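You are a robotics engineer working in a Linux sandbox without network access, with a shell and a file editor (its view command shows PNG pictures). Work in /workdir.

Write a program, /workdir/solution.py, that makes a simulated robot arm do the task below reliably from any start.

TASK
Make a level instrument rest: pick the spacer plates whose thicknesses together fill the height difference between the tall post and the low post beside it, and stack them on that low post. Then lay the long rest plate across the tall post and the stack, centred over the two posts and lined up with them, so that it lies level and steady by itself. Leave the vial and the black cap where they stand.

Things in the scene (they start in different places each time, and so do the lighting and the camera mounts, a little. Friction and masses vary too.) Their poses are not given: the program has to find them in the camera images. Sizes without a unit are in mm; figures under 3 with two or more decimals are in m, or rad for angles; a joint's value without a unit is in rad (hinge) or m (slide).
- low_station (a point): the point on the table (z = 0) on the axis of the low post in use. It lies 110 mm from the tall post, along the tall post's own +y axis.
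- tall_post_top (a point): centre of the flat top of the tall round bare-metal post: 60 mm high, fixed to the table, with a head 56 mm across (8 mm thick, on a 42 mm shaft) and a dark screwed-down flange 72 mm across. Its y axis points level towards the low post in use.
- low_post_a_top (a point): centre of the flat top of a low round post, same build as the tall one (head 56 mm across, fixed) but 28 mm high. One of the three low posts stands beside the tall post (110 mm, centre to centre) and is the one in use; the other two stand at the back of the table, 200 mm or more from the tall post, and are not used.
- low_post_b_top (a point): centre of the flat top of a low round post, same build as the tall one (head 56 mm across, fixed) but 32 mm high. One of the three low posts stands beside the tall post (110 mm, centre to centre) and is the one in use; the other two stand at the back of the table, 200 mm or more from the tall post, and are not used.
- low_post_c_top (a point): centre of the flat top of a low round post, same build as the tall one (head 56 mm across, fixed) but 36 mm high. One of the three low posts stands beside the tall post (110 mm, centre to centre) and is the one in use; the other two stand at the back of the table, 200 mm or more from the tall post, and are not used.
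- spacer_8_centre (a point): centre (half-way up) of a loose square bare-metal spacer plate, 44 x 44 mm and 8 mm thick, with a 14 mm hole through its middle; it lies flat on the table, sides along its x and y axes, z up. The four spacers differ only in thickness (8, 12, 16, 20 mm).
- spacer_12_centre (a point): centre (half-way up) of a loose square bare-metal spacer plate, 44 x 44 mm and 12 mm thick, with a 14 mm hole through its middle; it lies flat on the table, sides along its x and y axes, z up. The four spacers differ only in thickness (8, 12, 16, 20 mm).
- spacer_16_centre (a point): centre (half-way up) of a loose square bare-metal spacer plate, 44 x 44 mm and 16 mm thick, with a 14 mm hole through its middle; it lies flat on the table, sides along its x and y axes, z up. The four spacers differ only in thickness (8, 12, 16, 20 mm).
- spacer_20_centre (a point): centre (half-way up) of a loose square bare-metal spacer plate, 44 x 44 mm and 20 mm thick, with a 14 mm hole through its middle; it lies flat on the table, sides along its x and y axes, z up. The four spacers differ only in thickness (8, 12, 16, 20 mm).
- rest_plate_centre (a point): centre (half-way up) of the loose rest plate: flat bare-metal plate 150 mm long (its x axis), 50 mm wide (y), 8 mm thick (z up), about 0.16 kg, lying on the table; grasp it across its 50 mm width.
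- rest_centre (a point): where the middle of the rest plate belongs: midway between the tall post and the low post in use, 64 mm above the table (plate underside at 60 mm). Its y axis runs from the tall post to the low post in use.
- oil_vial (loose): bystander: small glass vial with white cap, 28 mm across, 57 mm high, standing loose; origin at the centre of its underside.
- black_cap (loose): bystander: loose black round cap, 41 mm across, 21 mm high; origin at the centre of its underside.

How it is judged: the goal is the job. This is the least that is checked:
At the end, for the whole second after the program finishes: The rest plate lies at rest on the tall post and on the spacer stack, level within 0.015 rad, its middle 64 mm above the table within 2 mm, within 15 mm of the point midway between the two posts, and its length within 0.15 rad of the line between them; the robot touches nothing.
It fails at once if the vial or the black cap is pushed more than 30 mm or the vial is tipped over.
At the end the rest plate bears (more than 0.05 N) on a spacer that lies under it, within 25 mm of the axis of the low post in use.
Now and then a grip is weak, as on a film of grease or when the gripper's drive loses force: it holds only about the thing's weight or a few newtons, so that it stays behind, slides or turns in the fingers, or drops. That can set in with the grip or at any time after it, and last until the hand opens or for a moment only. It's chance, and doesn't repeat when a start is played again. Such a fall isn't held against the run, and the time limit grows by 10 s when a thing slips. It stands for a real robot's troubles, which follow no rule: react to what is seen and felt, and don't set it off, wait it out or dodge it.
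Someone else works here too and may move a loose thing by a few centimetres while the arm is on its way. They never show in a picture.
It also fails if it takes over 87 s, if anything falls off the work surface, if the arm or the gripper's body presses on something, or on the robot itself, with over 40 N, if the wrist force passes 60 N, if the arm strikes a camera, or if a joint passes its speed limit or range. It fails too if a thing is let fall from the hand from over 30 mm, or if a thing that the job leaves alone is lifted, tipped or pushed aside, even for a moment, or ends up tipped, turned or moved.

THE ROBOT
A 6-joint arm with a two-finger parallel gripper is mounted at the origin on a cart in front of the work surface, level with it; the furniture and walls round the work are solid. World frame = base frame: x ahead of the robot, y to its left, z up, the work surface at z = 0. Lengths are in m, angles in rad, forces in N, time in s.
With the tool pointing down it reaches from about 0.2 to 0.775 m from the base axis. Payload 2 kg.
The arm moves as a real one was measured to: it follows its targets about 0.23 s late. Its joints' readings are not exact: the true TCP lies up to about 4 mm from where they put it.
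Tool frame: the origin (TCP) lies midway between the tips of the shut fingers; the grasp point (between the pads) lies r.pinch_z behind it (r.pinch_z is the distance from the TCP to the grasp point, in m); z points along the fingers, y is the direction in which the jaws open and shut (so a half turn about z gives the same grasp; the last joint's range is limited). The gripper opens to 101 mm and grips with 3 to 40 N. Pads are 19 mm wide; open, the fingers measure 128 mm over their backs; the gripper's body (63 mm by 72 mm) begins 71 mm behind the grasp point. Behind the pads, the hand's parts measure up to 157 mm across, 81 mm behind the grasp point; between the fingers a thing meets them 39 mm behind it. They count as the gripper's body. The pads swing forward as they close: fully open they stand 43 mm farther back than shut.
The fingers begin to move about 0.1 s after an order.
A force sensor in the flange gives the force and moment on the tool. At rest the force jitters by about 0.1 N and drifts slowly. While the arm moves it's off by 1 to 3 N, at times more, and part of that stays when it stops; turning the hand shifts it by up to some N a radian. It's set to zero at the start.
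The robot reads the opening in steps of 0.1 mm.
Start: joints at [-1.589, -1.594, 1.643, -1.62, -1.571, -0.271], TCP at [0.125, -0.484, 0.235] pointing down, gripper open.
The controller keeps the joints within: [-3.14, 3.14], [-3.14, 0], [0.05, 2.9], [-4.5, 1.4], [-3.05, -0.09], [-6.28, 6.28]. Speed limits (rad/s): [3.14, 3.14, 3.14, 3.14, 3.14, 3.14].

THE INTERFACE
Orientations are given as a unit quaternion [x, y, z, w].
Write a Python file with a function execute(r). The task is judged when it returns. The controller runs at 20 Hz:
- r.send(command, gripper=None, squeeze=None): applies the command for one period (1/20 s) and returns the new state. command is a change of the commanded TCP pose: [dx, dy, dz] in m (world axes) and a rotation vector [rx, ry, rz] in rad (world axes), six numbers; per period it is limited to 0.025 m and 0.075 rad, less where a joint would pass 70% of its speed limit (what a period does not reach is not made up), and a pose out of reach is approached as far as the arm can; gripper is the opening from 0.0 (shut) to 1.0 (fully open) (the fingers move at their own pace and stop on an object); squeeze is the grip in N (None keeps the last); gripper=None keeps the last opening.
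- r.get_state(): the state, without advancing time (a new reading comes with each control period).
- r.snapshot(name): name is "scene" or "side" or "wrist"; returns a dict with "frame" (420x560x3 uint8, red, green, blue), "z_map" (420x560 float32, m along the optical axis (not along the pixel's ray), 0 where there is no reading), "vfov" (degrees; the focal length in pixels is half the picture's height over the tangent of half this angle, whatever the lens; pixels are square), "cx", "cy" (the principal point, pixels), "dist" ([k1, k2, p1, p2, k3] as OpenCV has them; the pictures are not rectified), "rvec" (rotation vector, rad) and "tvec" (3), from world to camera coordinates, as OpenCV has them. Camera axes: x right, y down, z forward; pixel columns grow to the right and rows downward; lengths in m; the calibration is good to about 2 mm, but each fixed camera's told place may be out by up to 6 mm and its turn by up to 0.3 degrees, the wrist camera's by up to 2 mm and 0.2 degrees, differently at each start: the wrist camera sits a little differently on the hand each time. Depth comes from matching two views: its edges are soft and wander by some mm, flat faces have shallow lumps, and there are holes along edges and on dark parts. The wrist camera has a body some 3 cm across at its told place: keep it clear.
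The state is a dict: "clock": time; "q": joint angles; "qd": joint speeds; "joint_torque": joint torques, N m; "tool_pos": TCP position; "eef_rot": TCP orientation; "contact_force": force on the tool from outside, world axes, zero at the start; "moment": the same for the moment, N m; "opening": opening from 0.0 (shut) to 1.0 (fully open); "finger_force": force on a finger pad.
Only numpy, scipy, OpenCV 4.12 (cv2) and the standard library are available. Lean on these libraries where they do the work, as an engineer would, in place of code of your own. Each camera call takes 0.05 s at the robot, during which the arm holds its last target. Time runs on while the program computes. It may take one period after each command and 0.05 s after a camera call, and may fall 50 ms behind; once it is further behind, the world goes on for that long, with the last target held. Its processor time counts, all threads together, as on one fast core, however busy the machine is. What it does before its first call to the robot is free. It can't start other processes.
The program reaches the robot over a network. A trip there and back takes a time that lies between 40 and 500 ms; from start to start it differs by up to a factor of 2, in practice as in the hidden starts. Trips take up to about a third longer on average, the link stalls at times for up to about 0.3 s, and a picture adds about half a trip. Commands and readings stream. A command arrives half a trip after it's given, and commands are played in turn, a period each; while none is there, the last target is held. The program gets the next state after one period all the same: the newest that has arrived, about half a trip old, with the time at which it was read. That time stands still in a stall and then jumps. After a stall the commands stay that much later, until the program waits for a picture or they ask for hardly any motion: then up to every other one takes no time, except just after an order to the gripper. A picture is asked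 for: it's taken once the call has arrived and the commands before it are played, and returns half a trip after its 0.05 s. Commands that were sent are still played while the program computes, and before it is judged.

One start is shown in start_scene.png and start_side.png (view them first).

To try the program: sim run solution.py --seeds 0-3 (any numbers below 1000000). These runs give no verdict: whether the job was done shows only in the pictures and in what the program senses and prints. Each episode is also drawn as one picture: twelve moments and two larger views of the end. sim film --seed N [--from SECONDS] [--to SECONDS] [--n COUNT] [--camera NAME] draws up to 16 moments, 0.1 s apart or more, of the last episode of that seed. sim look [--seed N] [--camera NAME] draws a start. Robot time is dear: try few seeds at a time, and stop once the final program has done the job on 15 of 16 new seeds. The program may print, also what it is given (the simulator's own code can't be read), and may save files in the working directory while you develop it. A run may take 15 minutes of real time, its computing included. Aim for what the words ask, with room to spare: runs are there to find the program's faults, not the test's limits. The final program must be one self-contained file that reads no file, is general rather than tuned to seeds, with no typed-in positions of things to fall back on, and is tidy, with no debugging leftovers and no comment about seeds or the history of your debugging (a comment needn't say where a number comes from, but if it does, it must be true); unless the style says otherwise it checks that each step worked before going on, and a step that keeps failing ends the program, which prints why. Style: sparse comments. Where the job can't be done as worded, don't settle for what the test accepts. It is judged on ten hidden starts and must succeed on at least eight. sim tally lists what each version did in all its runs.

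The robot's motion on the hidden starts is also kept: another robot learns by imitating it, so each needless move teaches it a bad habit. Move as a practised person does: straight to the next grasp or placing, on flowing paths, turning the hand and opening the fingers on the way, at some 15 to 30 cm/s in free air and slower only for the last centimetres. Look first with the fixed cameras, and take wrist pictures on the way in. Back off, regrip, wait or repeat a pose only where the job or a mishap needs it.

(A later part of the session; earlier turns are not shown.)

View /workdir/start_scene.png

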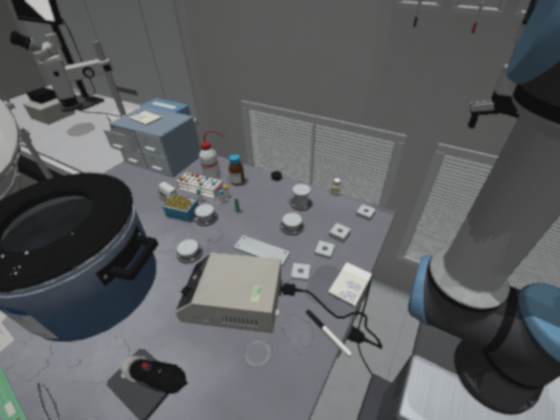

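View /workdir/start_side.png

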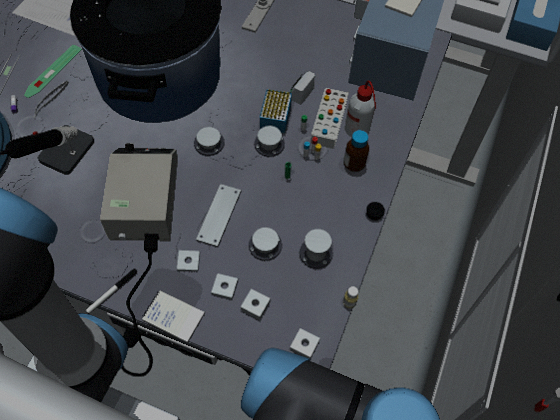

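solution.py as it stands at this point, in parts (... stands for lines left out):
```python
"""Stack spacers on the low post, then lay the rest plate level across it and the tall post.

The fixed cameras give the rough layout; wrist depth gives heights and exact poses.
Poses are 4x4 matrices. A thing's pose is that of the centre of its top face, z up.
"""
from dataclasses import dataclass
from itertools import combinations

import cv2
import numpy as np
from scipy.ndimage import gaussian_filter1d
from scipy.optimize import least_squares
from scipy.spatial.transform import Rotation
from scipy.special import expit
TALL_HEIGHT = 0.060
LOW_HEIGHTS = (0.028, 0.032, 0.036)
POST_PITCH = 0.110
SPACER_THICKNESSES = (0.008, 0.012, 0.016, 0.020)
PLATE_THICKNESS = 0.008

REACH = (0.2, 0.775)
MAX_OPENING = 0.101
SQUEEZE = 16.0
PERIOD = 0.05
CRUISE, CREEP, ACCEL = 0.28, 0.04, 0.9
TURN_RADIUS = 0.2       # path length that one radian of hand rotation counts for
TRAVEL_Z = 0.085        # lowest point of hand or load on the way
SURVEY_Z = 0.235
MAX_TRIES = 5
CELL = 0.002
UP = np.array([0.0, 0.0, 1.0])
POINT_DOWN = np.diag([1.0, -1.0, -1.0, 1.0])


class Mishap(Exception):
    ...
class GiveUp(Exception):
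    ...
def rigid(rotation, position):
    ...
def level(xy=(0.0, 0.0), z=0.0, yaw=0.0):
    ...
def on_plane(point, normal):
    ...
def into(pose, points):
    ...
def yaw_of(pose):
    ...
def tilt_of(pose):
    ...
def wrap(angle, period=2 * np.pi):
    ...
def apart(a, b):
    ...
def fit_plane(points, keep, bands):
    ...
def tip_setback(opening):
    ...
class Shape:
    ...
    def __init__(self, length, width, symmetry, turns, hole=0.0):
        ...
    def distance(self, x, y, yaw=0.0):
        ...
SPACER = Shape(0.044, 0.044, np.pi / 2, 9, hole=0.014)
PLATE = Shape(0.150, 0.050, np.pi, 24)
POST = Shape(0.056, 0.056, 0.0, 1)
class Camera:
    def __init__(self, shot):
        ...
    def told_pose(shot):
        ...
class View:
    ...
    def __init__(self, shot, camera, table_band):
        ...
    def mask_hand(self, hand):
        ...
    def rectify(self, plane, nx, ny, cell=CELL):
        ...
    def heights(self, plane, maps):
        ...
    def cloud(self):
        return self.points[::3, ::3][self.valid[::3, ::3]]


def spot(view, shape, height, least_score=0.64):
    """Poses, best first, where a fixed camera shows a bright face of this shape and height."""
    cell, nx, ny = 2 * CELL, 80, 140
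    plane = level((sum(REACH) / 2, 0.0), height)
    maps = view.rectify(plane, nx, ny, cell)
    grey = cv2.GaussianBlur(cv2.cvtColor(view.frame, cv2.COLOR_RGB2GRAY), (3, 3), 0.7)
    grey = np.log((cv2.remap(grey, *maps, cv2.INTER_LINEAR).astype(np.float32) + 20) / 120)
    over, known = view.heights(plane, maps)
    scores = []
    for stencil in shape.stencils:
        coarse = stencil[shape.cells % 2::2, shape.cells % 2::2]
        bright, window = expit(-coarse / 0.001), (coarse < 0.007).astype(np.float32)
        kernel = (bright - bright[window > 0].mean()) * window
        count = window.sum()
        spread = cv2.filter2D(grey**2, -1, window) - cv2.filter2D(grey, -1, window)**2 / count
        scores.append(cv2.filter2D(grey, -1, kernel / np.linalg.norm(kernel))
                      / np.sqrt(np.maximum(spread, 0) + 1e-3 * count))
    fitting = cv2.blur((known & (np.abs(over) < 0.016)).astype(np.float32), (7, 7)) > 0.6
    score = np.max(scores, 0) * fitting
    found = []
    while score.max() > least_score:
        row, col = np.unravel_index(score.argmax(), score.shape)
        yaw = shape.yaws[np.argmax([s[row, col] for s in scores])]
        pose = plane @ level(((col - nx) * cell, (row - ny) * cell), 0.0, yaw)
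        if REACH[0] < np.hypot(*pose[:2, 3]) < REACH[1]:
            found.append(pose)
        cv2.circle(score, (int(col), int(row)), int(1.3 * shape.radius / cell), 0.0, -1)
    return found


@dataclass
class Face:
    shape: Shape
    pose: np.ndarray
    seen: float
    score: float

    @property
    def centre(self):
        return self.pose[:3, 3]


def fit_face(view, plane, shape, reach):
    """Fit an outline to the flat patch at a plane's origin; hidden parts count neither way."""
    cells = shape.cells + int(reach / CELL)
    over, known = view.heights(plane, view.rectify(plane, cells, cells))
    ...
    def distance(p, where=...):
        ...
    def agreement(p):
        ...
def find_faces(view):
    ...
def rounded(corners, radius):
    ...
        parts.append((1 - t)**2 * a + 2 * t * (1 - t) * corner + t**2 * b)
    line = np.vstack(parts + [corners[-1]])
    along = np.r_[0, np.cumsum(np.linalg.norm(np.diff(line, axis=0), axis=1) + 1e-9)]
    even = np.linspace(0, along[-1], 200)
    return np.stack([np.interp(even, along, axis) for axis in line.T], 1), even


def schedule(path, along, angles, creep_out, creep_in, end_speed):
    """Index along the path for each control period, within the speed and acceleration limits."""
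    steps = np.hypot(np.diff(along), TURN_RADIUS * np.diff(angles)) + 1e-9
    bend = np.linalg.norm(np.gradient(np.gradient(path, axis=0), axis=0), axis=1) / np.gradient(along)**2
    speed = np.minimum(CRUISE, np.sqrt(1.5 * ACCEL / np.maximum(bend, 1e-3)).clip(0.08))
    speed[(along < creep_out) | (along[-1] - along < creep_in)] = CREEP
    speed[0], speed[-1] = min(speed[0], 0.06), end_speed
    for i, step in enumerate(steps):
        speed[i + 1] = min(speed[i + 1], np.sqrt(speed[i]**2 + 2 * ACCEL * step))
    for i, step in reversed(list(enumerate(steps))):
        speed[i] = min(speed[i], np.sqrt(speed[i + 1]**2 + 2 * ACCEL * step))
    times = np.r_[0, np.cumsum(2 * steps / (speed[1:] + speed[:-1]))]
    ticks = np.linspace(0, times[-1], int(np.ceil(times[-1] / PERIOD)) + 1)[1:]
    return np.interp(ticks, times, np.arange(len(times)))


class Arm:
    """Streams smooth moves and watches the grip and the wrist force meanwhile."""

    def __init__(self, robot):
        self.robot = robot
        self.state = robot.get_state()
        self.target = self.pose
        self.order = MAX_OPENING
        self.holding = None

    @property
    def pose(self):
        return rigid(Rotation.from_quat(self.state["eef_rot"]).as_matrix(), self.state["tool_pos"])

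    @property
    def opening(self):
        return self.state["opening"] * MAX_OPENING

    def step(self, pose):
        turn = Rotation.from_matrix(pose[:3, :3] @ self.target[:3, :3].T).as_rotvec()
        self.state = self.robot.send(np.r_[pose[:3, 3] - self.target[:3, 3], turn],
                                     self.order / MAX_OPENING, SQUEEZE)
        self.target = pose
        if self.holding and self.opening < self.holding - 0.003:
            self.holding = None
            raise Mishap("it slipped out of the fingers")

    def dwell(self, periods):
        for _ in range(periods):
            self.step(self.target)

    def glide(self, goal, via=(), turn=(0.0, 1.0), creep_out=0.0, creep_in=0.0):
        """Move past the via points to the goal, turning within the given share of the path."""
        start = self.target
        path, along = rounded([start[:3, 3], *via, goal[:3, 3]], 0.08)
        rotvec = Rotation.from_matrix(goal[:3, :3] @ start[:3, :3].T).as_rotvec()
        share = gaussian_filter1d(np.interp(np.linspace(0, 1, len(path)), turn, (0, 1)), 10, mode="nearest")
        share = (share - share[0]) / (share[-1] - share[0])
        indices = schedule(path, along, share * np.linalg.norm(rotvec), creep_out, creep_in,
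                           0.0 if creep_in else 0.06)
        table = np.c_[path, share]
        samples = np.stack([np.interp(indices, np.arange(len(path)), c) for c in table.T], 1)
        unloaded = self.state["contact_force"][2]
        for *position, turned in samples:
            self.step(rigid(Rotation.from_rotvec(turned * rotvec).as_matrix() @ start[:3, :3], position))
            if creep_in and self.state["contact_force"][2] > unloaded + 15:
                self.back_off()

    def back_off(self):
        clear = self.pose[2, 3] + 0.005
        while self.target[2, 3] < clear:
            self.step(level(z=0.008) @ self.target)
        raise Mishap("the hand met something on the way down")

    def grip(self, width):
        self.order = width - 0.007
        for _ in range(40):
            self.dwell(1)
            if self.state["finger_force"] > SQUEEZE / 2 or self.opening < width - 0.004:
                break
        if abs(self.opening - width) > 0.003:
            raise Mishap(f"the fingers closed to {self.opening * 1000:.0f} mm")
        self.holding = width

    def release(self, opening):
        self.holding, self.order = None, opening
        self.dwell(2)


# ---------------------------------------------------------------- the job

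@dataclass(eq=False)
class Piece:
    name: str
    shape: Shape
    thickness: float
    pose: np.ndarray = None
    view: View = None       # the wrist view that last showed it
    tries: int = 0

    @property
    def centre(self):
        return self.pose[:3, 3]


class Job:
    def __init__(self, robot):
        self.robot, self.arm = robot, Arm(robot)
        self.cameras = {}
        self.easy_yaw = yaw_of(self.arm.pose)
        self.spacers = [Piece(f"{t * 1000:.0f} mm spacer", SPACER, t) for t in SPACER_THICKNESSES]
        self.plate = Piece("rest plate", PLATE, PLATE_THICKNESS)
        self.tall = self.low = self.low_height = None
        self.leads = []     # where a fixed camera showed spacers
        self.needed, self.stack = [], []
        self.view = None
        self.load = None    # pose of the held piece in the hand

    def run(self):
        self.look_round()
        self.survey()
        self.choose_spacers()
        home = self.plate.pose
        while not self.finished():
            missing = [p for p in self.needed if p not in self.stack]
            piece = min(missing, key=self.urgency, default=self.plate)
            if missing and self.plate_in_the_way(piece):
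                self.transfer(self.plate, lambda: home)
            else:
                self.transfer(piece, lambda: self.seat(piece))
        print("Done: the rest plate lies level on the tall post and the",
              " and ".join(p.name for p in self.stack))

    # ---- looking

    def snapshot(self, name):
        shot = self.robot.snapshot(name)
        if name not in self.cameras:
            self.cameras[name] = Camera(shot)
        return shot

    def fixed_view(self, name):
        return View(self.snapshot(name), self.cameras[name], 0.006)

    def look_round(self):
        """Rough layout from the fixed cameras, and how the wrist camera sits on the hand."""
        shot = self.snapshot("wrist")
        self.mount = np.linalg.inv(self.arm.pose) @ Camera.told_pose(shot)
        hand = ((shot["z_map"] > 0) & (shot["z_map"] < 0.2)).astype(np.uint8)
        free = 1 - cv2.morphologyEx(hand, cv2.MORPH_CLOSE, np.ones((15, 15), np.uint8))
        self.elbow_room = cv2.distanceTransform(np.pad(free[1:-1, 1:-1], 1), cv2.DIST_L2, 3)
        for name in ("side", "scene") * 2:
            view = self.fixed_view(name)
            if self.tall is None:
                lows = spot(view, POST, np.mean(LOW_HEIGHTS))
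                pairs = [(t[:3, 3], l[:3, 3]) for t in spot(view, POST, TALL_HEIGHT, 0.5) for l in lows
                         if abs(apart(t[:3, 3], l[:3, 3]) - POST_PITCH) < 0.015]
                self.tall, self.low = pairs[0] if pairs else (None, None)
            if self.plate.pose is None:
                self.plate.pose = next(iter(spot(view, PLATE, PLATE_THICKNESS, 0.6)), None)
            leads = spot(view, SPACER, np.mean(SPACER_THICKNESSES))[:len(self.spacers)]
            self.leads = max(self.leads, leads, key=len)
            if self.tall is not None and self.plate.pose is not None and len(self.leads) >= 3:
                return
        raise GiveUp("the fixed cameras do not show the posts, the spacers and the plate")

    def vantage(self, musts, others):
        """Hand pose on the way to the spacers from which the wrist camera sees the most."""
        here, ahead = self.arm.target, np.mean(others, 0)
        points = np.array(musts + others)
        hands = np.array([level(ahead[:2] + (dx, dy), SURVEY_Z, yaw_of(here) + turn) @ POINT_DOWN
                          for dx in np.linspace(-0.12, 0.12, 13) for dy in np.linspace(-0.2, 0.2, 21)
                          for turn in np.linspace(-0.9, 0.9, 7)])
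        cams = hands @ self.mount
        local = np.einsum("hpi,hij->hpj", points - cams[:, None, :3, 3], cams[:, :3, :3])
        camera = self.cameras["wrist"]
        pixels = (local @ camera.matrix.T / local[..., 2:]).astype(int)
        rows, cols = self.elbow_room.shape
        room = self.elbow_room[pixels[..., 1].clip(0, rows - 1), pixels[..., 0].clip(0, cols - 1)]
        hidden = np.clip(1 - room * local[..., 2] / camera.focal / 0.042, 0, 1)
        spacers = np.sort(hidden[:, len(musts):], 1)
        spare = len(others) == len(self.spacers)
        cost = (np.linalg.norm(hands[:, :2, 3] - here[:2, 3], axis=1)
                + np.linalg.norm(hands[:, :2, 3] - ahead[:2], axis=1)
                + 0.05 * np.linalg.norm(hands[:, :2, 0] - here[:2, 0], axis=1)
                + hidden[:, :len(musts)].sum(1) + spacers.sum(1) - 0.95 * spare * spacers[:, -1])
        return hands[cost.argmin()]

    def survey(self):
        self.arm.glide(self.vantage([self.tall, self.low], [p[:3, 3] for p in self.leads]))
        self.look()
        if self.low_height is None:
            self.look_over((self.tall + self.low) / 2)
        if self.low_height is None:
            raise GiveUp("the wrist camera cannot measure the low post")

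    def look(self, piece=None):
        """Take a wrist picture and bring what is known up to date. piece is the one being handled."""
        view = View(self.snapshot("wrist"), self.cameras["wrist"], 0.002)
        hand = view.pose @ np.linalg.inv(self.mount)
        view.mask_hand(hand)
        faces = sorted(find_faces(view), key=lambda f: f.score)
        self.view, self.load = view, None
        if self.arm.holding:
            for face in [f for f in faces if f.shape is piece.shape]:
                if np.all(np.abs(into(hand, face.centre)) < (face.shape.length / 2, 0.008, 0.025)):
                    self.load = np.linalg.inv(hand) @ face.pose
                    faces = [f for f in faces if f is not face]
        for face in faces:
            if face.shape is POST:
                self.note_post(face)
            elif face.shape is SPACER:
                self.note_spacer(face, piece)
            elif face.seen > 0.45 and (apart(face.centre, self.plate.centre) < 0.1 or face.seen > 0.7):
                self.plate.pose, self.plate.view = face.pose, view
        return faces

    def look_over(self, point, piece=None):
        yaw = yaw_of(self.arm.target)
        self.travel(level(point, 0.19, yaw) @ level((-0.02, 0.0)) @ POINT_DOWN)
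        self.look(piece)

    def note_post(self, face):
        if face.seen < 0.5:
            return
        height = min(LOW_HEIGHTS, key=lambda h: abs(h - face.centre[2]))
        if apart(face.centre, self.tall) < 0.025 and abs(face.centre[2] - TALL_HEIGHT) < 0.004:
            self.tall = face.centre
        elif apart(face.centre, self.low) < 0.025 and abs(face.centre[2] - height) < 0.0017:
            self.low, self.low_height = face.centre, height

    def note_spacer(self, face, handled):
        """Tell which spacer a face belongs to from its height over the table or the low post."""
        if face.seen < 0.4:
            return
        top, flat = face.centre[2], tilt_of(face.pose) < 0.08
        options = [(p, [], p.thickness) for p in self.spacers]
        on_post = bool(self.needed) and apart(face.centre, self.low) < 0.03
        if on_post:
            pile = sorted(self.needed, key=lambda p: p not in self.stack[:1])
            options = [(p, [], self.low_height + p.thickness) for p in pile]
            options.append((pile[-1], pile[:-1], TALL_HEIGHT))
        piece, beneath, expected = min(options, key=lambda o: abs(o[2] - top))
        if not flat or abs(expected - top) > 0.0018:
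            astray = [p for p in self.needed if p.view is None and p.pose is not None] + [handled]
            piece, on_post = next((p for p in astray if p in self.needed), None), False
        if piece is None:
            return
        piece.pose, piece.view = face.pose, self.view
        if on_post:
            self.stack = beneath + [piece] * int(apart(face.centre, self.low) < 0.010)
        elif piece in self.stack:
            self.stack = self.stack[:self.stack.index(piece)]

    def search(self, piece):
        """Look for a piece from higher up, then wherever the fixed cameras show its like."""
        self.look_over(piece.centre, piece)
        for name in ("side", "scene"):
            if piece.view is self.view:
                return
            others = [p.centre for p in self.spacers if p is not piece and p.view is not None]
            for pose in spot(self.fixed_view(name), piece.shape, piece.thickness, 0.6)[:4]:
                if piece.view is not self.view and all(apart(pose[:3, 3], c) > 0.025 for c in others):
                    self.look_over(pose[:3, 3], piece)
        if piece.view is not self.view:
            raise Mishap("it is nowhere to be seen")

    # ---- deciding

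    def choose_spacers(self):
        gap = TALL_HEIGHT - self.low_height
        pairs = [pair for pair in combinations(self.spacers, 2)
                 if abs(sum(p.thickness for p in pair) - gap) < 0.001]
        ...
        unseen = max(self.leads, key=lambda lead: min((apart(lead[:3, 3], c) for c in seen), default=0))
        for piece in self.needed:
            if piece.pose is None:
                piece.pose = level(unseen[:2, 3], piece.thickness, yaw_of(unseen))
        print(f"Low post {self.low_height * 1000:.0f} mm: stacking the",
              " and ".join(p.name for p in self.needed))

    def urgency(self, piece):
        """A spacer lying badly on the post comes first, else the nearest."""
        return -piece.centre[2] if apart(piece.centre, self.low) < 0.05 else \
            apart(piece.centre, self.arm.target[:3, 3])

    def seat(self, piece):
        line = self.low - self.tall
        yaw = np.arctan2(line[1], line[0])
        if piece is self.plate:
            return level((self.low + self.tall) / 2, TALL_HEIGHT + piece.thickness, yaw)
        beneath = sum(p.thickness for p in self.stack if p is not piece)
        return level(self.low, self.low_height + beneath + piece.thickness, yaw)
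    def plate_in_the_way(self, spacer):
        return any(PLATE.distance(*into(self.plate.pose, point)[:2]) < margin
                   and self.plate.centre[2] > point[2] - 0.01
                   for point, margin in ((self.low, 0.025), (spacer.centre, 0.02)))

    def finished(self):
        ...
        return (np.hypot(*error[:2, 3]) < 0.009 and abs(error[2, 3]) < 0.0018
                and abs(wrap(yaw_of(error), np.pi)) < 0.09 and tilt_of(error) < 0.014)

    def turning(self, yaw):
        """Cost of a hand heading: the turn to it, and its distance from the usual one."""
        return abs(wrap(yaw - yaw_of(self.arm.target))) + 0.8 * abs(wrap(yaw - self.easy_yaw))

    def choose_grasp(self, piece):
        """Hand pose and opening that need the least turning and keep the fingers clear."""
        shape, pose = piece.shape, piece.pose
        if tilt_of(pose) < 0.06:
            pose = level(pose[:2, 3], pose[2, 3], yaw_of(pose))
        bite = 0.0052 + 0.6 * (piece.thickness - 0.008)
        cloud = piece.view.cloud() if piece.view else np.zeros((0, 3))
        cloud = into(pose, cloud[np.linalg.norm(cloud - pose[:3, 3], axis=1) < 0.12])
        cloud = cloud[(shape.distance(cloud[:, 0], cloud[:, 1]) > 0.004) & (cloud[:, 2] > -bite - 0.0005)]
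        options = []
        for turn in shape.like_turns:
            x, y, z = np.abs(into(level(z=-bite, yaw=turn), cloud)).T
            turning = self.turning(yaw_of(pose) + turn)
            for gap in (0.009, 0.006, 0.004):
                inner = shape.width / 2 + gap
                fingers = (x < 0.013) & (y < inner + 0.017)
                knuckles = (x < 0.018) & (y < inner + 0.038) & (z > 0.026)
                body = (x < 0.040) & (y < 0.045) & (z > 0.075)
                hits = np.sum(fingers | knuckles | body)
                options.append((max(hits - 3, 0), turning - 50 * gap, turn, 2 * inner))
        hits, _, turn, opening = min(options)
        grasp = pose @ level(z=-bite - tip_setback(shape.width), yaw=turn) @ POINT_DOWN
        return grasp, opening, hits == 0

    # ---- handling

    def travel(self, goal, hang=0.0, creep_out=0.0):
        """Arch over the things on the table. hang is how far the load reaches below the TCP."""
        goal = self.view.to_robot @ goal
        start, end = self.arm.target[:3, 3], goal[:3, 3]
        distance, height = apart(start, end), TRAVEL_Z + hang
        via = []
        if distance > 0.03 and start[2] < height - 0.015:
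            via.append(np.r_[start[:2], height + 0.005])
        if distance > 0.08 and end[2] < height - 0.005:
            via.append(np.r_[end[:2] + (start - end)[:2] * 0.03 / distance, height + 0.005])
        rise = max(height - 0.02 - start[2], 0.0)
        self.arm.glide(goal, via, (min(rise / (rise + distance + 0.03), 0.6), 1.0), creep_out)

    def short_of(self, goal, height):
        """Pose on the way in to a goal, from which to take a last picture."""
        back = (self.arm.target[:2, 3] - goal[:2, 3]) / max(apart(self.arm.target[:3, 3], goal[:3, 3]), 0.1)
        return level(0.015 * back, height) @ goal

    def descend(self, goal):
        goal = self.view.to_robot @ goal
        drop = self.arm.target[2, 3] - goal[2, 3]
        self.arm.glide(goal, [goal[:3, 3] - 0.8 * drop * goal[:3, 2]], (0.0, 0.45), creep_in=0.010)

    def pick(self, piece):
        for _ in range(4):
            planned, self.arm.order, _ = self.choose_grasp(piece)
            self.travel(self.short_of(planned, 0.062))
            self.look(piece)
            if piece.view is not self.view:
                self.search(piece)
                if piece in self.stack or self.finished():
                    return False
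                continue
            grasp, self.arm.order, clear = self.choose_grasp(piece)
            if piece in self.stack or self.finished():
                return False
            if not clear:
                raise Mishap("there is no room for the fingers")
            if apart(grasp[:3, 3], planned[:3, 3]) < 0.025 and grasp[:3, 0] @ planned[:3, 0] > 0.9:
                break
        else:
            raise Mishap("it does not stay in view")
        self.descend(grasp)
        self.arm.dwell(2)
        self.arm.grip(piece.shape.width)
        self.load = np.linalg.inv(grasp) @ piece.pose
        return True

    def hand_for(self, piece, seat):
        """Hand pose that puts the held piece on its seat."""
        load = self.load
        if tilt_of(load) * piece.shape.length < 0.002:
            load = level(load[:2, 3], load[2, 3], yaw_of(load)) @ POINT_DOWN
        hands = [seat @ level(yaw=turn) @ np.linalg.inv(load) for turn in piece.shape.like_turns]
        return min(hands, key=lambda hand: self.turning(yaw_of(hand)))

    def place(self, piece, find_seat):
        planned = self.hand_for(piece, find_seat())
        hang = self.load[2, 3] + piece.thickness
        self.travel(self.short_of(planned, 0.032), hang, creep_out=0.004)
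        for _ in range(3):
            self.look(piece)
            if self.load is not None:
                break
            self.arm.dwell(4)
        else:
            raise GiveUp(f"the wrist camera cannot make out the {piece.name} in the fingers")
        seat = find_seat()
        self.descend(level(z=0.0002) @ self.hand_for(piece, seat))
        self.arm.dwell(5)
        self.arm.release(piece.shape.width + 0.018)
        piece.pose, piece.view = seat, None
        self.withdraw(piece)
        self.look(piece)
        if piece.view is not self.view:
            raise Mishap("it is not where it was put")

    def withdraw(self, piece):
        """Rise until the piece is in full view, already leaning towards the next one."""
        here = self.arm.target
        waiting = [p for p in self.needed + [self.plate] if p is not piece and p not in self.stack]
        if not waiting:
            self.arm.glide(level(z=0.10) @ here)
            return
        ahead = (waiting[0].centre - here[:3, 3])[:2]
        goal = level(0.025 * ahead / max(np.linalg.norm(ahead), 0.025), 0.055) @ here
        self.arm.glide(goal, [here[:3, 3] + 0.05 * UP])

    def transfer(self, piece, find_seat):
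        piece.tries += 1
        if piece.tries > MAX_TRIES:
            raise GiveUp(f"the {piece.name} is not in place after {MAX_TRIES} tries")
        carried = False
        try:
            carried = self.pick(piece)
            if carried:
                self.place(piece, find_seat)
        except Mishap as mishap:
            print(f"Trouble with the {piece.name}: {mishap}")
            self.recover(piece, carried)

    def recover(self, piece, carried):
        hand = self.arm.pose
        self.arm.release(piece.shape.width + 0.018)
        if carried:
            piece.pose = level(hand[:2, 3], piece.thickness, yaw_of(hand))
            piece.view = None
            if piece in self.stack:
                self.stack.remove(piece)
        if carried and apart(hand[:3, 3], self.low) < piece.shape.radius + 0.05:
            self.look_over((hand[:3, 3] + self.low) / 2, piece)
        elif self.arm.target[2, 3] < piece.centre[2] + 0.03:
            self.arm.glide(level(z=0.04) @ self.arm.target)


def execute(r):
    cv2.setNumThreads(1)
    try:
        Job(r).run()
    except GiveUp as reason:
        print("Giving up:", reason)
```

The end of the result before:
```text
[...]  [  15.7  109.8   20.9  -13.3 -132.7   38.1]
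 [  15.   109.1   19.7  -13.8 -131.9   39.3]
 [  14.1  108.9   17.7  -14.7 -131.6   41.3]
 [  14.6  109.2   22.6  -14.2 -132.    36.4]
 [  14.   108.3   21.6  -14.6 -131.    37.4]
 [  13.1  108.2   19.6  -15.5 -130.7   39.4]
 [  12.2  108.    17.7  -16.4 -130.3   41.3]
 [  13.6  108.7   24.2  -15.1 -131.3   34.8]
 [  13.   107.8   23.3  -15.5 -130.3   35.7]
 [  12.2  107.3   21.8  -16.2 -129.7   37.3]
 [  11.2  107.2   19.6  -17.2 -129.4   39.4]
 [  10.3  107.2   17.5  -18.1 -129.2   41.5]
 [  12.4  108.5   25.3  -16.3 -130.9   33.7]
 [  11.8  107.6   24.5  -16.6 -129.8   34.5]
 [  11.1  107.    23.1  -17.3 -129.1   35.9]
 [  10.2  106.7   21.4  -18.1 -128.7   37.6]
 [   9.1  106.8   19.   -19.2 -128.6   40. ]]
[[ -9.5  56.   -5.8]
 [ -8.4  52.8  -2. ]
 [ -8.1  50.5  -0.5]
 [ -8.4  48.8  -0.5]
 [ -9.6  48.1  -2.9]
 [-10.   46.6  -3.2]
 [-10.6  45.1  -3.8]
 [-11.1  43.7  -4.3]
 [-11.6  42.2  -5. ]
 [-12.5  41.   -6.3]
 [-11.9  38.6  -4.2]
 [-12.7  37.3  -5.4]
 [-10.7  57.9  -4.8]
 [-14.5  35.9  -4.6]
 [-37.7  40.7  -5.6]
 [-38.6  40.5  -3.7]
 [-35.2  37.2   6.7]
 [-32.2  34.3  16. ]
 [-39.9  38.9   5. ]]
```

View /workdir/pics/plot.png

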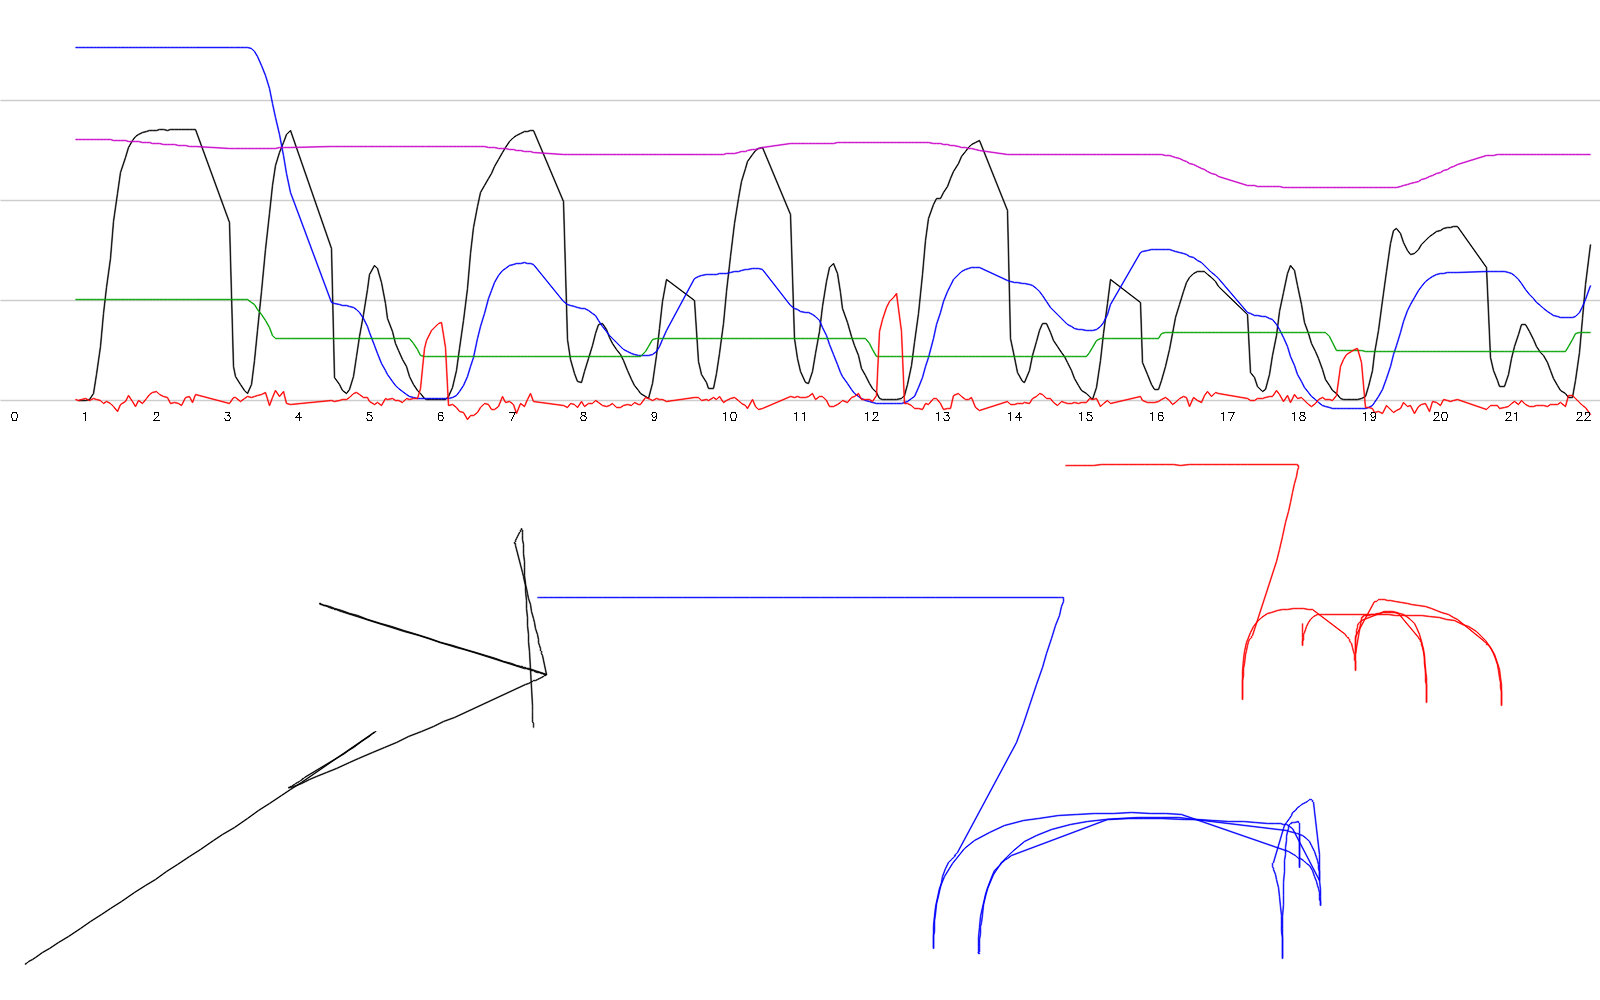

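```bash
cd /workdir; python3 - <<'E'
s=open('solution.py').read()
def rep(a,b):
    global s
    assert s.count(a)==1,a
    s=s.replace(a,b)
rep("""        return self.points[::3, ::3][self.valid[::3, ::3]]
""",'''        """Thinned-out points, without the false ones that soft depth edges leave in mid-air."""
        smooth = cv2.morphologyEx(self.points[..., 2].copy(), cv2.MORPH_GRADIENT, np.ones((5, 5))) < 0.005
        sound = cv2.erode(self.valid.view(np.uint8), np.ones((7, 7), np.uint8)).view(bool) & smooth
        return self.points[::3, ::3][sound[::3, ::3]]
''')
a=s.index('    def glide(self');b=s.index('# ---------------------------------------------------------------- the job')
s=s[:a]+'''    def glide(self, goal, via=(), turn=(0.0, 1.0), radius=0.06, creep_out=0.0, creep_in=0.0):
        """Move past the via points to the goal, turning within the given share of the path."""
        start = self.target
        path, along = rounded([start[:3, 3], *via, goal[:3, 3]], radius)
        rotvec = Rotation.from_matrix(goal[:3, :3] @ start[:3, :3].T).as_rotvec()
        share = np.interp(np.linspace(0, 1, len(path)), turn, (0, 1))
        share = gaussian_filter1d(share, 10, mode="nearest")
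        share = (share - share[0]) / (share[-1] - share[0])
        indices = schedule(path, along, share * np.linalg.norm(rotvec), creep_out, creep_in)
        samples = [np.interp(indices, np.arange(len(path)), column) for column in (*path.T, share)]
        for *position, turned in zip(*samples):
            if position[2] < self.target[2, 3] and self.state["contact_force"][2] > BUMP_FORCE:
                raise Mishap("the hand met something on the way down")
            self.step(rigid(Rotation.from_rotvec(turned * rotvec).as_matrix() @ start[:3, :3], position))

    def grip(self, width):
        self.order = width - OVERCLOSE
        deadline = self.state["clock"] + 2.0
        while self.state["finger_force"] < SQUEEZE / 2 and self.state["clock"] < deadline:
            self.dwell(1)
            if self.opening < width + 0.001:
                deadline = min(deadline, self.state["clock"] + 0.15)
        if not width - OVERCLOSE * 0.6 < self.opening < width + 0.003:
            raise Mishap(f"the fingers closed to {self.opening * 1000:.1f} mm")
        if self.state["finger_force"] < SQUEEZE / 2:
            raise Mishap(f"the grip is only {self.state['finger_force']:.1f} N")
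        self.holding = width

    def release(self, width):
        self.holding, self.order = None, width + 2 * FINGER_GAPS[0]


'''+s[b:]
rep("creep_out, creep_in, end_speed):","creep_out, creep_in):")
rep("min(speed[0], 0.06), end_speed","min(speed[0], 0.06), 0.0 if creep_in else 0.06")
rep("self.holding - 0.003:","self.holding - OVERCLOSE * 0.6:")
rep("PERIOD = 0.05\n","OVERCLOSE = 0.0035       # small, so that empty fingers hardly swing forward\nFINGER_GAPS = (0.009, 0.006, 0.004)\nBUMP_FORCE = 25.0\nPERIOD = 0.05\n")
rep("    tries: int = 0\n","    lost: bool = False\n    tries: int = 0\n")
rep('''    def centre(self):
        return self.pose[:3, 3]


class Job''','''    def centre(self):
        return self.pose[:3, 3]

    def sighted(self, pose, view):
        self.pose, self.view, self.lost = pose, view, False


class Job''')
rep("""            if missing and self.plate_in_the_way(piece):
                self.transfer(self.plate, lambda: home)
            else:
                self.transfer(piece, lambda: self.seat(piece))
""","""            if missing and (self.plate.lost or self.plate_in_the_way(piece)):
                self.transfer(self.plate, home)
            else:
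                self.transfer(piece)
""")
rep("        self.view, self.load = view, None\n","        self.view = view\n")
rep("""            elif face.seen > 0.45 and (apart(face.centre, self.plate.centre) < 0.1 or face.seen > 0.7):
                self.plate.pose, self.plate.view = face.pose, view
""","""            else:
                self.note_plate(face)
""")
rep("    def note_spacer(",'''    def note_plate(self, face):
        nearby = apart(face.centre, self.plate.centre) < 0.1
        if not (face.seen > 0.45 and nearby or face.seen > 0.7 and self.plate.lost):
            return
        self.plate.sighted(face.pose, self.view)
        error = np.linalg.inv(self.seat(self.plate)) @ face.pose
        if np.hypot(*error[:2, 3]) < 0.025 and abs(error[2, 3]) < 0.0018 and tilt_of(error) < 0.014:
            self.stack += [p for p in self.needed if p not in self.stack]

    def note_spacer(''')
rep("""            astray = [p for p in self.needed if p.view is None and p.pose is not None] + [handled]
""","""            astray = [p for p in self.needed if p.lost] + [handled]
""")
a=s.index("        piece.pose, piece.view = face.pose, self.view\n        if on_post");b=s.index("    def search(")
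s=s[:a]+'''        piece.sighted(face.pose, self.view)
        if on_post:
            self.restack(beneath + [piece] * int(apart(face.centre, self.low) < 0.010))
        elif piece in self.stack:
            self.restack(self.stack[:self.stack.index(piece)])

    def restack(self, stack):
        for piece in self.needed:
            if piece in stack:
                piece.lost = False
            elif piece in self.stack and piece.view is not self.view:
                piece.lost = True
        self.stack = stack

'''+s[b:]
a=s.index("    def search(");b=s.index("    # ---- deciding")
s=s[:a]+'''    def search(self, piece):
        """Look for a lost piece from higher up, then wherever the fixed cameras show its like."""
        self.look_over(piece.centre, piece)
        others = [p.centre for p in self.spacers if p.view and not p.lost]
        for name in ("side", "scene"):
            if not piece.lost:
                return
            for pose in spot(self.fixed_view(name), piece.shape, piece.thickness, 0.6)[:4]:
                if piece.lost and all(apart(pose[:3, 3], other) > 0.025 for other in others):
                    self.look_over(pose[:3, 3], piece)
        if piece.lost:
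            raise Mishap("it is nowhere to be seen")

'''+s[b:]
a=s.index("    def urgency(");b=s.index("    def seat(")
s=s[:a]+'''    def urgency(self, piece):
        """Lost spacers first, then those lying badly on the post, then by length of the round trip."""
        from_post = apart(piece.centre, self.low)
        return (not piece.lost, -piece.centre[2] * (from_post < 0.05),
                apart(piece.centre, self.arm.target[:3, 3]) - from_post)

'''+s[b:]
rep("for point, margin in ((self.low, 0.025), (spacer.centre, 0.02)))","for point, margin in ((self.low, 0.025), (spacer.centre, 0.02))) or (\n            spacer.lost and spacer.tries > 1 and tilt_of(self.plate.pose) > 0.04)")
a=s.index("    def choose_grasp(");b=s.index("def execute(")
s=s[:a]+'''    def choose_grasp(self, piece):
        """Hand pose and opening that keep the fingers clear, as central and as deep as can be."""
        shape, pose = piece.shape, piece.pose
        if tilt_of(pose) < 0.06:
            pose = level(pose[:2, 3], pose[2, 3], yaw_of(pose))
        deepest = 0.0052 + 0.5 * (piece.thickness - 0.008)
        cloud = piece.view.cloud() if piece.view else np.zeros((0, 3))
        cloud = into(pose, cloud[np.linalg.norm(cloud - pose[:3, 3], axis=1) < 0.13])
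        cloud = cloud[(shape.distance(cloud[:, 0], cloud[:, 1]) > 0.004) & (cloud[:, 2] > -deepest - 0.0005)]

        def cost(option):
            turn, shift, bite, gap = option
            return self.turning(yaw_of(pose) + turn) + 400 * (abs(shift) - bite) - 150 * gap

        def clear(turn, shift, bite, gap):
            x, y, z = into(level(z=-bite, yaw=turn) @ level((shift, 0.0)), cloud).T
            x, y = np.abs(x), np.abs(y) - shape.width / 2 - gap
            fingers = (x < 0.012) & (y < 0.016) & (z > -0.0005)
            knuckles = (x < 0.018) & (y < 0.038) & (z > 0.026)
            body = (x < 0.040) & (y < 0.015) & (z > 0.075)
            return np.sum(fingers | knuckles | body) < 4

        options = sorted(product(shape.like_turns, (0.0, -0.007, 0.007, -0.014, 0.014),
                                 (deepest, 0.0045), FINGER_GAPS), key=cost)
        best = next((option for option in options if clear(*option)), None)
        turn, shift, bite, gap = best or options[0]
        grasp = pose @ level(yaw=turn) @ level((shift, 0.0), -bite - tip_setback(shape.width)) @ POINT_DOWN
        return grasp, shape.width + 2 * gap, best is not None

    # ---- handling

    def travel(self, goal):
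        """Arch over the things on the table with an empty hand."""
        goal = self.view.to_robot @ goal
        start, end = self.arm.target[:3, 3], goal[:3, 3]
        distance = apart(start, end)
        via = []
        if distance > 0.03 and start[2] < TRAVEL_Z - 0.015:
            via.append(np.r_[start[:2], TRAVEL_Z])
        if distance > 0.08 and end[2] < TRAVEL_Z - 0.005:
            via.append(np.r_[end[:2] + (start - end)[:2] * 0.03 / distance, TRAVEL_Z])
        rise = max(TRAVEL_Z - 0.02 - start[2], 0.0)
        self.arm.glide(goal, via, (min(rise / (rise + distance + 0.03), 0.6), 1.0))

    def carry(self, goal):
        """Lift the load straight out, arch over and come straight down."""
        goal = self.view.to_robot @ goal
        start, end = self.arm.target[:3, 3], goal[:3, 3]
        distance = apart(start, end)
        height = max(TRAVEL_Z if distance > 0.04 else 0.0, start[2] + 0.03, end[2] + 0.028)
        rise, drop = height - start[2], height - end[2]
        length = rise + distance + drop
        self.arm.glide(goal, [np.r_[start[:2], height], np.r_[end[:2], height]],
                       (0.85 * rise / length, 1 - 0.5 * drop / length), creep_out=0.004, creep_in=0.004)

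    def descend(self, goal):
        goal = self.view.to_robot @ goal
        drop = self.arm.target[2, 3] - goal[2, 3]
        aside = apart(self.arm.target[:3, 3], goal[:3, 3])
        corner = goal[:3, 3] - min(0.7 + 6 * aside, 1.0) * drop * goal[:3, 2]
        self.arm.glide(goal, [corner], (0.0, 0.5), abs(drop) / 2, creep_in=0.010)

    def pick(self, piece):
        """Grip a piece; False if the picture on the way in shows it to be in place already."""
        for _ in range(3):
            planned, self.arm.order, _ = self.choose_grasp(piece)
            back = (self.arm.target - planned)[:2, 3]
            self.travel(level(0.015 * back / max(np.linalg.norm(back), 0.1), 0.062) @ planned)
            self.look(piece)
            if piece in self.stack or self.finished():
                return False
            if piece.view is not self.view:
                piece.lost = True
                raise Mishap("it is not where it was last seen")
            grasp, self.arm.order, clear = self.choose_grasp(piece)
            if not clear:
                raise Mishap("there is no room for the fingers")
            if apart(grasp[:3, 3], planned[:3, 3]) < 0.045 and np.trace(grasp[:3, :3].T @ planned[:3, :3]) > 2.7:
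                self.descend(grasp)
                self.arm.dwell(3)
                self.arm.grip(piece.shape.width)
                self.load = np.linalg.inv(grasp) @ piece.pose
                return True
        raise Mishap("it does not stay put")

    def hand_for(self, piece, seat):
        """Hand pose that puts the held piece on its seat."""
        load = self.load
        if tilt_of(load) * piece.shape.length < 0.002:
            load = level(load[:2, 3], load[2, 3], yaw_of(load)) @ POINT_DOWN
        hands = [seat @ level(yaw=turn) @ np.linalg.inv(load) for turn in piece.shape.like_turns]
        return min(hands, key=lambda hand: self.turning(yaw_of(hand)))

    def place(self, piece, seat):
        # The last picture is taken one bite above the seat. A piece dropped before then is not
        # rammed by the fingertips, and one dropped after it stays between them.
        bite = -self.load[2, 3] - tip_setback(piece.shape.width)
        self.carry(level(z=bite - 0.0003) @ self.hand_for(piece, seat))
        self.look(piece)
        self.descend(level(z=0.0001) @ self.hand_for(piece, seat))
        self.arm.dwell(4)
        self.arm.release(piece.shape.width)
        self.arm.dwell(2)
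        piece.pose, piece.view, piece.lost = seat, None, True
        self.withdraw(piece)
        self.look(piece)

    def withdraw(self, piece):
        """Rise until the piece is in full view, already leaning towards the next one."""
        here = self.arm.target
        waiting = [p for p in self.needed + [self.plate] if p is not piece and p not in self.stack]
        if piece is self.plate:
            self.arm.glide(level(z=0.10) @ here)
        else:
            ahead = (waiting[0].centre - here[:3, 3])[:2]
            goal = level(0.025 * ahead / max(np.linalg.norm(ahead), 0.025), 0.05) @ here
            self.arm.glide(goal, [here[:3, 3] + 0.045 * UP])

    def transfer(self, piece, seat=None):
        """One try at getting a piece to its seat, or at finding it if it is lost."""
        if piece.tries >= MAX_TRIES:
            raise GiveUp(f"the {piece.name} is not in place after {MAX_TRIES} tries")
        carried = False
        try:
            if piece.lost:
                self.search(piece)
            elif self.pick(piece):
                carried = True
                self.place(piece, self.seat(piece) if seat is None else seat)
                piece.tries += 1
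        except Mishap as mishap:
            print(f"Trouble with the {piece.name}: {mishap}")
            piece.tries += 1
            self.recover(piece, carried)

    def recover(self, piece, carried):
        hand = self.arm.pose
        self.arm.release(piece.shape.width)
        if carried:
            piece.pose, piece.view = level(hand[:2, 3], piece.thickness, yaw_of(hand)), None
            piece.lost = apart(piece.centre, self.low) < piece.shape.radius + 0.06 and hand[2, 3] > 0.025
            if piece is self.plate and piece.lost:
                self.restack(self.stack[:1])
        if self.arm.target[2, 3] < min(hand[2, 3], TRAVEL_Z):
            self.arm.step(level(z=min(hand[2, 3] - self.arm.target[2, 3], 0.02)) @ self.arm.target)


'''+s[b:]
rep("from itertools import combinations","from itertools import combinations, product")
rep("MAX_TRIES = 5","MAX_TRIES = 6")
open('solution.py','w').write(s)
w=open('wrap.txt').read()
w=w.replace("'' if self.load is None","'' if not self.arm.holding")
open('wrap.txt','w').write(w)
E
cat solution.py wrap.txt > dev.py; sim run dev.py --seeds 7-10 2>&1 | cut -c1-300
```

```text
seed 7: ran (22.36 s, 0.33 s of it while the program computed)
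  peaks (forces smoothed over 0.04 s; joint_speed as a share of its limit): {'wrist_N': 15.29, 'joint_speed': 0.39}
  printed:
    2.8 look None floor 0.7  S(399,-318,16.2 y-2 t0.007 s1.00) S(424,-206,20.2 y0 t0.031 s1.00) S(437,-134,8.3 y14 t0.016 s1.00) O(603,-277,60.2 y0 t0.008 s0.94) S(442,-23,12.0 y75 t0.051 s0.89) O(622,-169,28.3 y0 t0.013 s0.76)
    Low post 28 mm: stacking the 12 mm spacer and 20 mm spacer
    3.9 look 20 mm spacer floor 0.5  S(425,-206,20.3 y1 t0.013 s1.00) S(438,-134,8.2 y13 t0.006 s1.00) S(399,-318,16.3 y0 t0.006 s0.54)
    5.2 grip 43.7 14.0 [-3.4  1.7  8.9] z 3.6
    7.0 look 20 mm spacer floor -0.0 LOAD [  0.8  -0.9 -16.3] tilt 0.003 
    8.4 look 20 mm spacer floor -0.1  S(622,-168,48.2 y80 t0.004 s0.98)
    9.5 look 12 mm spacer floor 0.5  S(444,-22,12.1 y75 t0.008 s0.73) P(575,-59,8.2 y171 t0.003 s0.69) S(440,-133,8.3 y13 t0.004 s0.63)
    10.8 grip 43.5 13.5 [-4.4  0.4 10.9] z -0.7
    12.9 look 12 mm spacer floor -0.0 LOAD [  0.4  -0.7 -12.7] tilt 0.002 
    14.3 look 12 mm spacer floor 0.1  S(623,-168,60.2 y80 t0.005 s1.00)
    16.0 look rest plate floor 0.1  S(620,-166,60.3 y81 t0.003 s0.99) P(572,-59,8.2 y172 t0.001 s0.99)
    17.3 grip 49.4 14.0 [-4.9  0.9  7.4] z -4.6
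    19.7 look rest plate floor 0.0 LOAD [ -0.2  -0.8 -12.1] tilt 0.001 S(441,-134,8.3 y15 t0.004 s0.46)
    21.0 look rest plate floor 0.0  P(613,-224,68.3 y80 t0.002 s1.00) S(440,-134,8.3 y13 t0.012 s0.71)
    Done: the rest plate lies level on the tall post and the 20 mm spacer and 12 mm spacer
    /workdir/logs/4890633516.pkl
seed 8: ran (22.67 s, 0.46 s of it while the program computed)
  peaks (forces smoothed over 0.04 s; joint_speed as a share of its limit): {'wrist_N': 13.64, 'joint_speed': 0.37}; upsets: ['rest_plate was moved 16 mm at 6.9 s']
  printed:
    3.0 look None floor 3.4  S(420,-323,20.0 y-3 t0.008 s1.00) S(423,-217,15.8 y73 t0.010 s1.00) O(569,-165,27.8 y0 t0.008 s1.00) S(428,-130,8.0 y4 t0.019 s1.00) O(586,-272,59.8 y0 t0.011 s0.94) S(440,-39,11.6 y72 t0.033 s0.93)
    Low post 28 mm: stacking the 12 mm spacer and 20 mm spacer
    4.2 look 20 mm spacer floor 2.2  S(420,-323,20.1 y-1 t0.005 s1.00) S(424,-218,16.3 y75 t0.001 s0.94)
    5.5 grip 43.5 14.3 [-2.5  2.5  5.1] z 5.1
    7.4 look 20 mm spacer floor 1.7 LOAD [  0.4  -0.5 -15.8] tilt 0.005 S(431,-128,8.1 y4 t0.014 s1.00) S(427,-215,16.3 y76 t0.009 s0.53)
    8.9 look 20 mm spacer floor 1.8  S(569,-165,47.8 y10 t0.004 s0.99) S(431,-127,8.2 y3 t0.002 s0.85) S(426,-214,16.1 y76 t0.004 s0.64)
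    10.1 look 12 mm spacer floor 2.2  S(430,-127,8.3 y3 t0.005 s0.93) S(440,-35,12.2 y74 t0.014 s0.75) P(589,-43,8.2 y176 t0.004 s0.51)
    11.5 grip 43.5 13.7 [-4.7  3.2  9.9] z 1.2
    13.3 look 12 mm spacer floor 1.8 LOAD [  0.3  -0.7 -11.9] tilt 0.003 S(431,-127,8.2 y4 t0.007 s1.00) S(427,-214,16.2 y75 t0.007 s0.59)
    14.7 look 12 mm spacer floor 2.0  S(569,-165,59.8 y10 t0.001 s0.98) S(431,-127,8.2 y4 t0.007 s0.98) S(426,-214,16.3 y76 t0.004 s0.65)
    16.3 look rest plate floor 1.8  P(588,-42,8.2 y176 t0.001 s1.00) S(568,-162,59.8 y8 t0.000 s0.99) S(425,-212,16.0 y77 t0.003 s0.60)
    17.6 grip 49.4 13.5 [0.4 1.6 9.1] z -2.9
    19.9 look rest plate floor 1.8 LOAD [ -0.7  -0.9 -11.4] tilt 0.001 S(431,-128,8.0 y4 t0.014 s0.88) S(427,-215,16.2 y77 t0.008 s0.76)
    21.2 look rest plate floor 2.2  S(426,-215,16.1 y75 t0.004 s1.00) P(578,-219,67.8 y99 t0.002 s0.99)
    Done: the rest plate lies level on the tall post and the 20 mm spacer and 12 mm spacer
    /workdir/logs/4894978838.pkl
seed 9: ran (21.62 s, 0.36 s of it while the program computed)
  peaks (forces smoothed over 0.04 s; joint_speed as a share of its limit): {'wrist_N': 14.39, 'joint_speed': 0.33}; upsets: ['rest_plate was moved 22 mm at 6.6 s']
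  printed:
    2.8 look None floor 0.7  S(453,-113,12.0 y14 t0.031 s1.00) S(408,-215,16.2 y20 t0.016 s1.00) S(431,-313,20.4 y71 t0.019 s1.00) O(596,-207,36.3 y0 t0.001 s1.00) O(614,-315,60.4 y0 t0.002 s0.75) S(451,-33,8.3 y8 t0.016 s0.71) P(338,-41,8.5 y86 t0.005 s0.41)
    Low post 36 mm: stacking the 8 mm spacer and 16 mm spacer
    4.0 look 16 mm spacer floor 0.7  S(407,-215,16.2 y19 t0.008 s0.95) S(431,-312,20.3 y71 t0.004 s0.73) S(452,-113,12.3 y10 t0.014 s0.49)
    5.3 grip 43.5 14.3 [-2.7  2.7  8. ] z 1.6
    7.0 look 16 mm spacer floor 0.2 LOAD [ -0.2   0.6 -14.5] tilt 0.003 S(454,-111,12.2 y13 t0.003 s0.88)
    8.4 look 16 mm spacer floor 0.2  S(596,-206,52.2 y8 t0.007 s0.99) S(454,-111,12.4 y10 t0.016 s0.48)
    9.6 look 8 mm spacer floor 0.5  S(452,-110,12.2 y13 t0.002 s1.00) S(451,-31,8.2 y9 t0.007 s0.77) P(578,-53,8.2 y167 t0.004 s0.65)
    10.9 grip 43.5 13.5 [-4.6  0.9  9.9] z -2.5
    12.7 look 8 mm spacer floor 0.2 LOAD [  0.1   0.7 -10.6] tilt 0.002 S(454,-111,12.2 y14 t0.021 s0.94)
    14.0 look 8 mm spacer floor 0.2  S(596,-207,60.1 y10 t0.006 s1.00) S(454,-111,12.4 y12 t0.007 s0.46)
    15.5 look rest plate floor 0.2  P(577,-53,8.3 y167 t0.001 s0.99) S(595,-205,60.3 y9 t0.009 s0.62)
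    16.8 grip 49.4 14.3 [-3.7  2.8  6.4] z -4.4
    19.0 look rest plate floor 0.2 LOAD [ -0.3   0.3 -12.1] tilt 0.001 
    20.2 look rest plate floor 0.2  P(605,-261,68.2 y100 t0.002 s0.98) S(433,-312,20.2 y71 t0.002 s0.54)
    Done: the rest plate lies level on the tall post and the 16 mm spacer and 8 mm spacer
    /workdir/logs/4893464939.pkl
seed 10: ran (23.17 s, 0.33 s of it while the program computed)
  peaks (forces smoothed over 0.04 s; joint_speed as a share of its limit): {'wrist_N': 12.16, 'joint_speed': 0.35}
  printed:
    3.0 look None floor 0.9  S(440,-229,12.0 y80 t0.000 s1.00) S(430,-330,16.4 y80 t0.014 s1.00) S(454,-123,8.2 y73 t0.023 s1.00) O(643,-211,36.1 y0 t0.008 s0.99) O(621,-318,60.0 y0 t0.003 s0.78) S(449,-40,20.3 y73 t0.028 s0.54)
    Low post 36 mm: stacking the 8 mm spacer and 16 mm spacer
    4.2 look 16 mm spacer floor -0.0  S(430,-331,16.3 y80 t0.001 s1.00) S(440,-230,12.2 y80 t0.009 s0.68)
    5.5 grip 43.5 14.0 [-1.6  2.7  5.3] z 1.1
    7.5 look 16 mm spacer floor -0.5 LOAD [  0.8  -1.8 -13.9] tilt 0.003 
    9.0 look 16 mm spacer floor -0.5  S(643,-211,52.0 y77 t0.006 s0.99)
    10.1 look 8 mm spacer floor -0.1  S(455,-122,8.1 y73 t0.013 s0.89) S(442,-226,12.1 y-7 t0.008 s0.52)
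    11.4 grip 43.5 13.3 [-1.8  2.2 15. ] z -3.3
    13.4 look 8 mm spacer floor -0.4 LOAD [  0.8  -1.7 -10.6] tilt 0.002 
    14.8 look 8 mm spacer floor -0.3  S(643,-211,60.0 y77 t0.005 s0.99)
    16.7 look rest plate floor -0.3  P(615,-45,8.1 y170 t0.001 s1.00)
    18.0 grip 49.4 13.9 [-2.8 -1.6  7. ] z -5.0
    20.5 look rest plate floor -0.4 LOAD [ -1.   -1.6 -11.8] tilt 0.002 
    21.8 look rest plate floor -0.2  P(632,-266,68.0 y78 t0.001 s1.00)
    Done: the rest plate lies level on the tall post and the 16 mm spacer and 8 mm spacer
    /workdir/logs/4890194895.pkl
seed 7 drawn, picture: /workdir/pics/film_29_7.png
seed 8 drawn, picture: /workdir/pics/film_29_8.png
seed 9 drawn, picture: /workdir/pics/film_29_9.png
seed 10 drawn, picture: /workdir/pics/film_29_10.png
4 run
```

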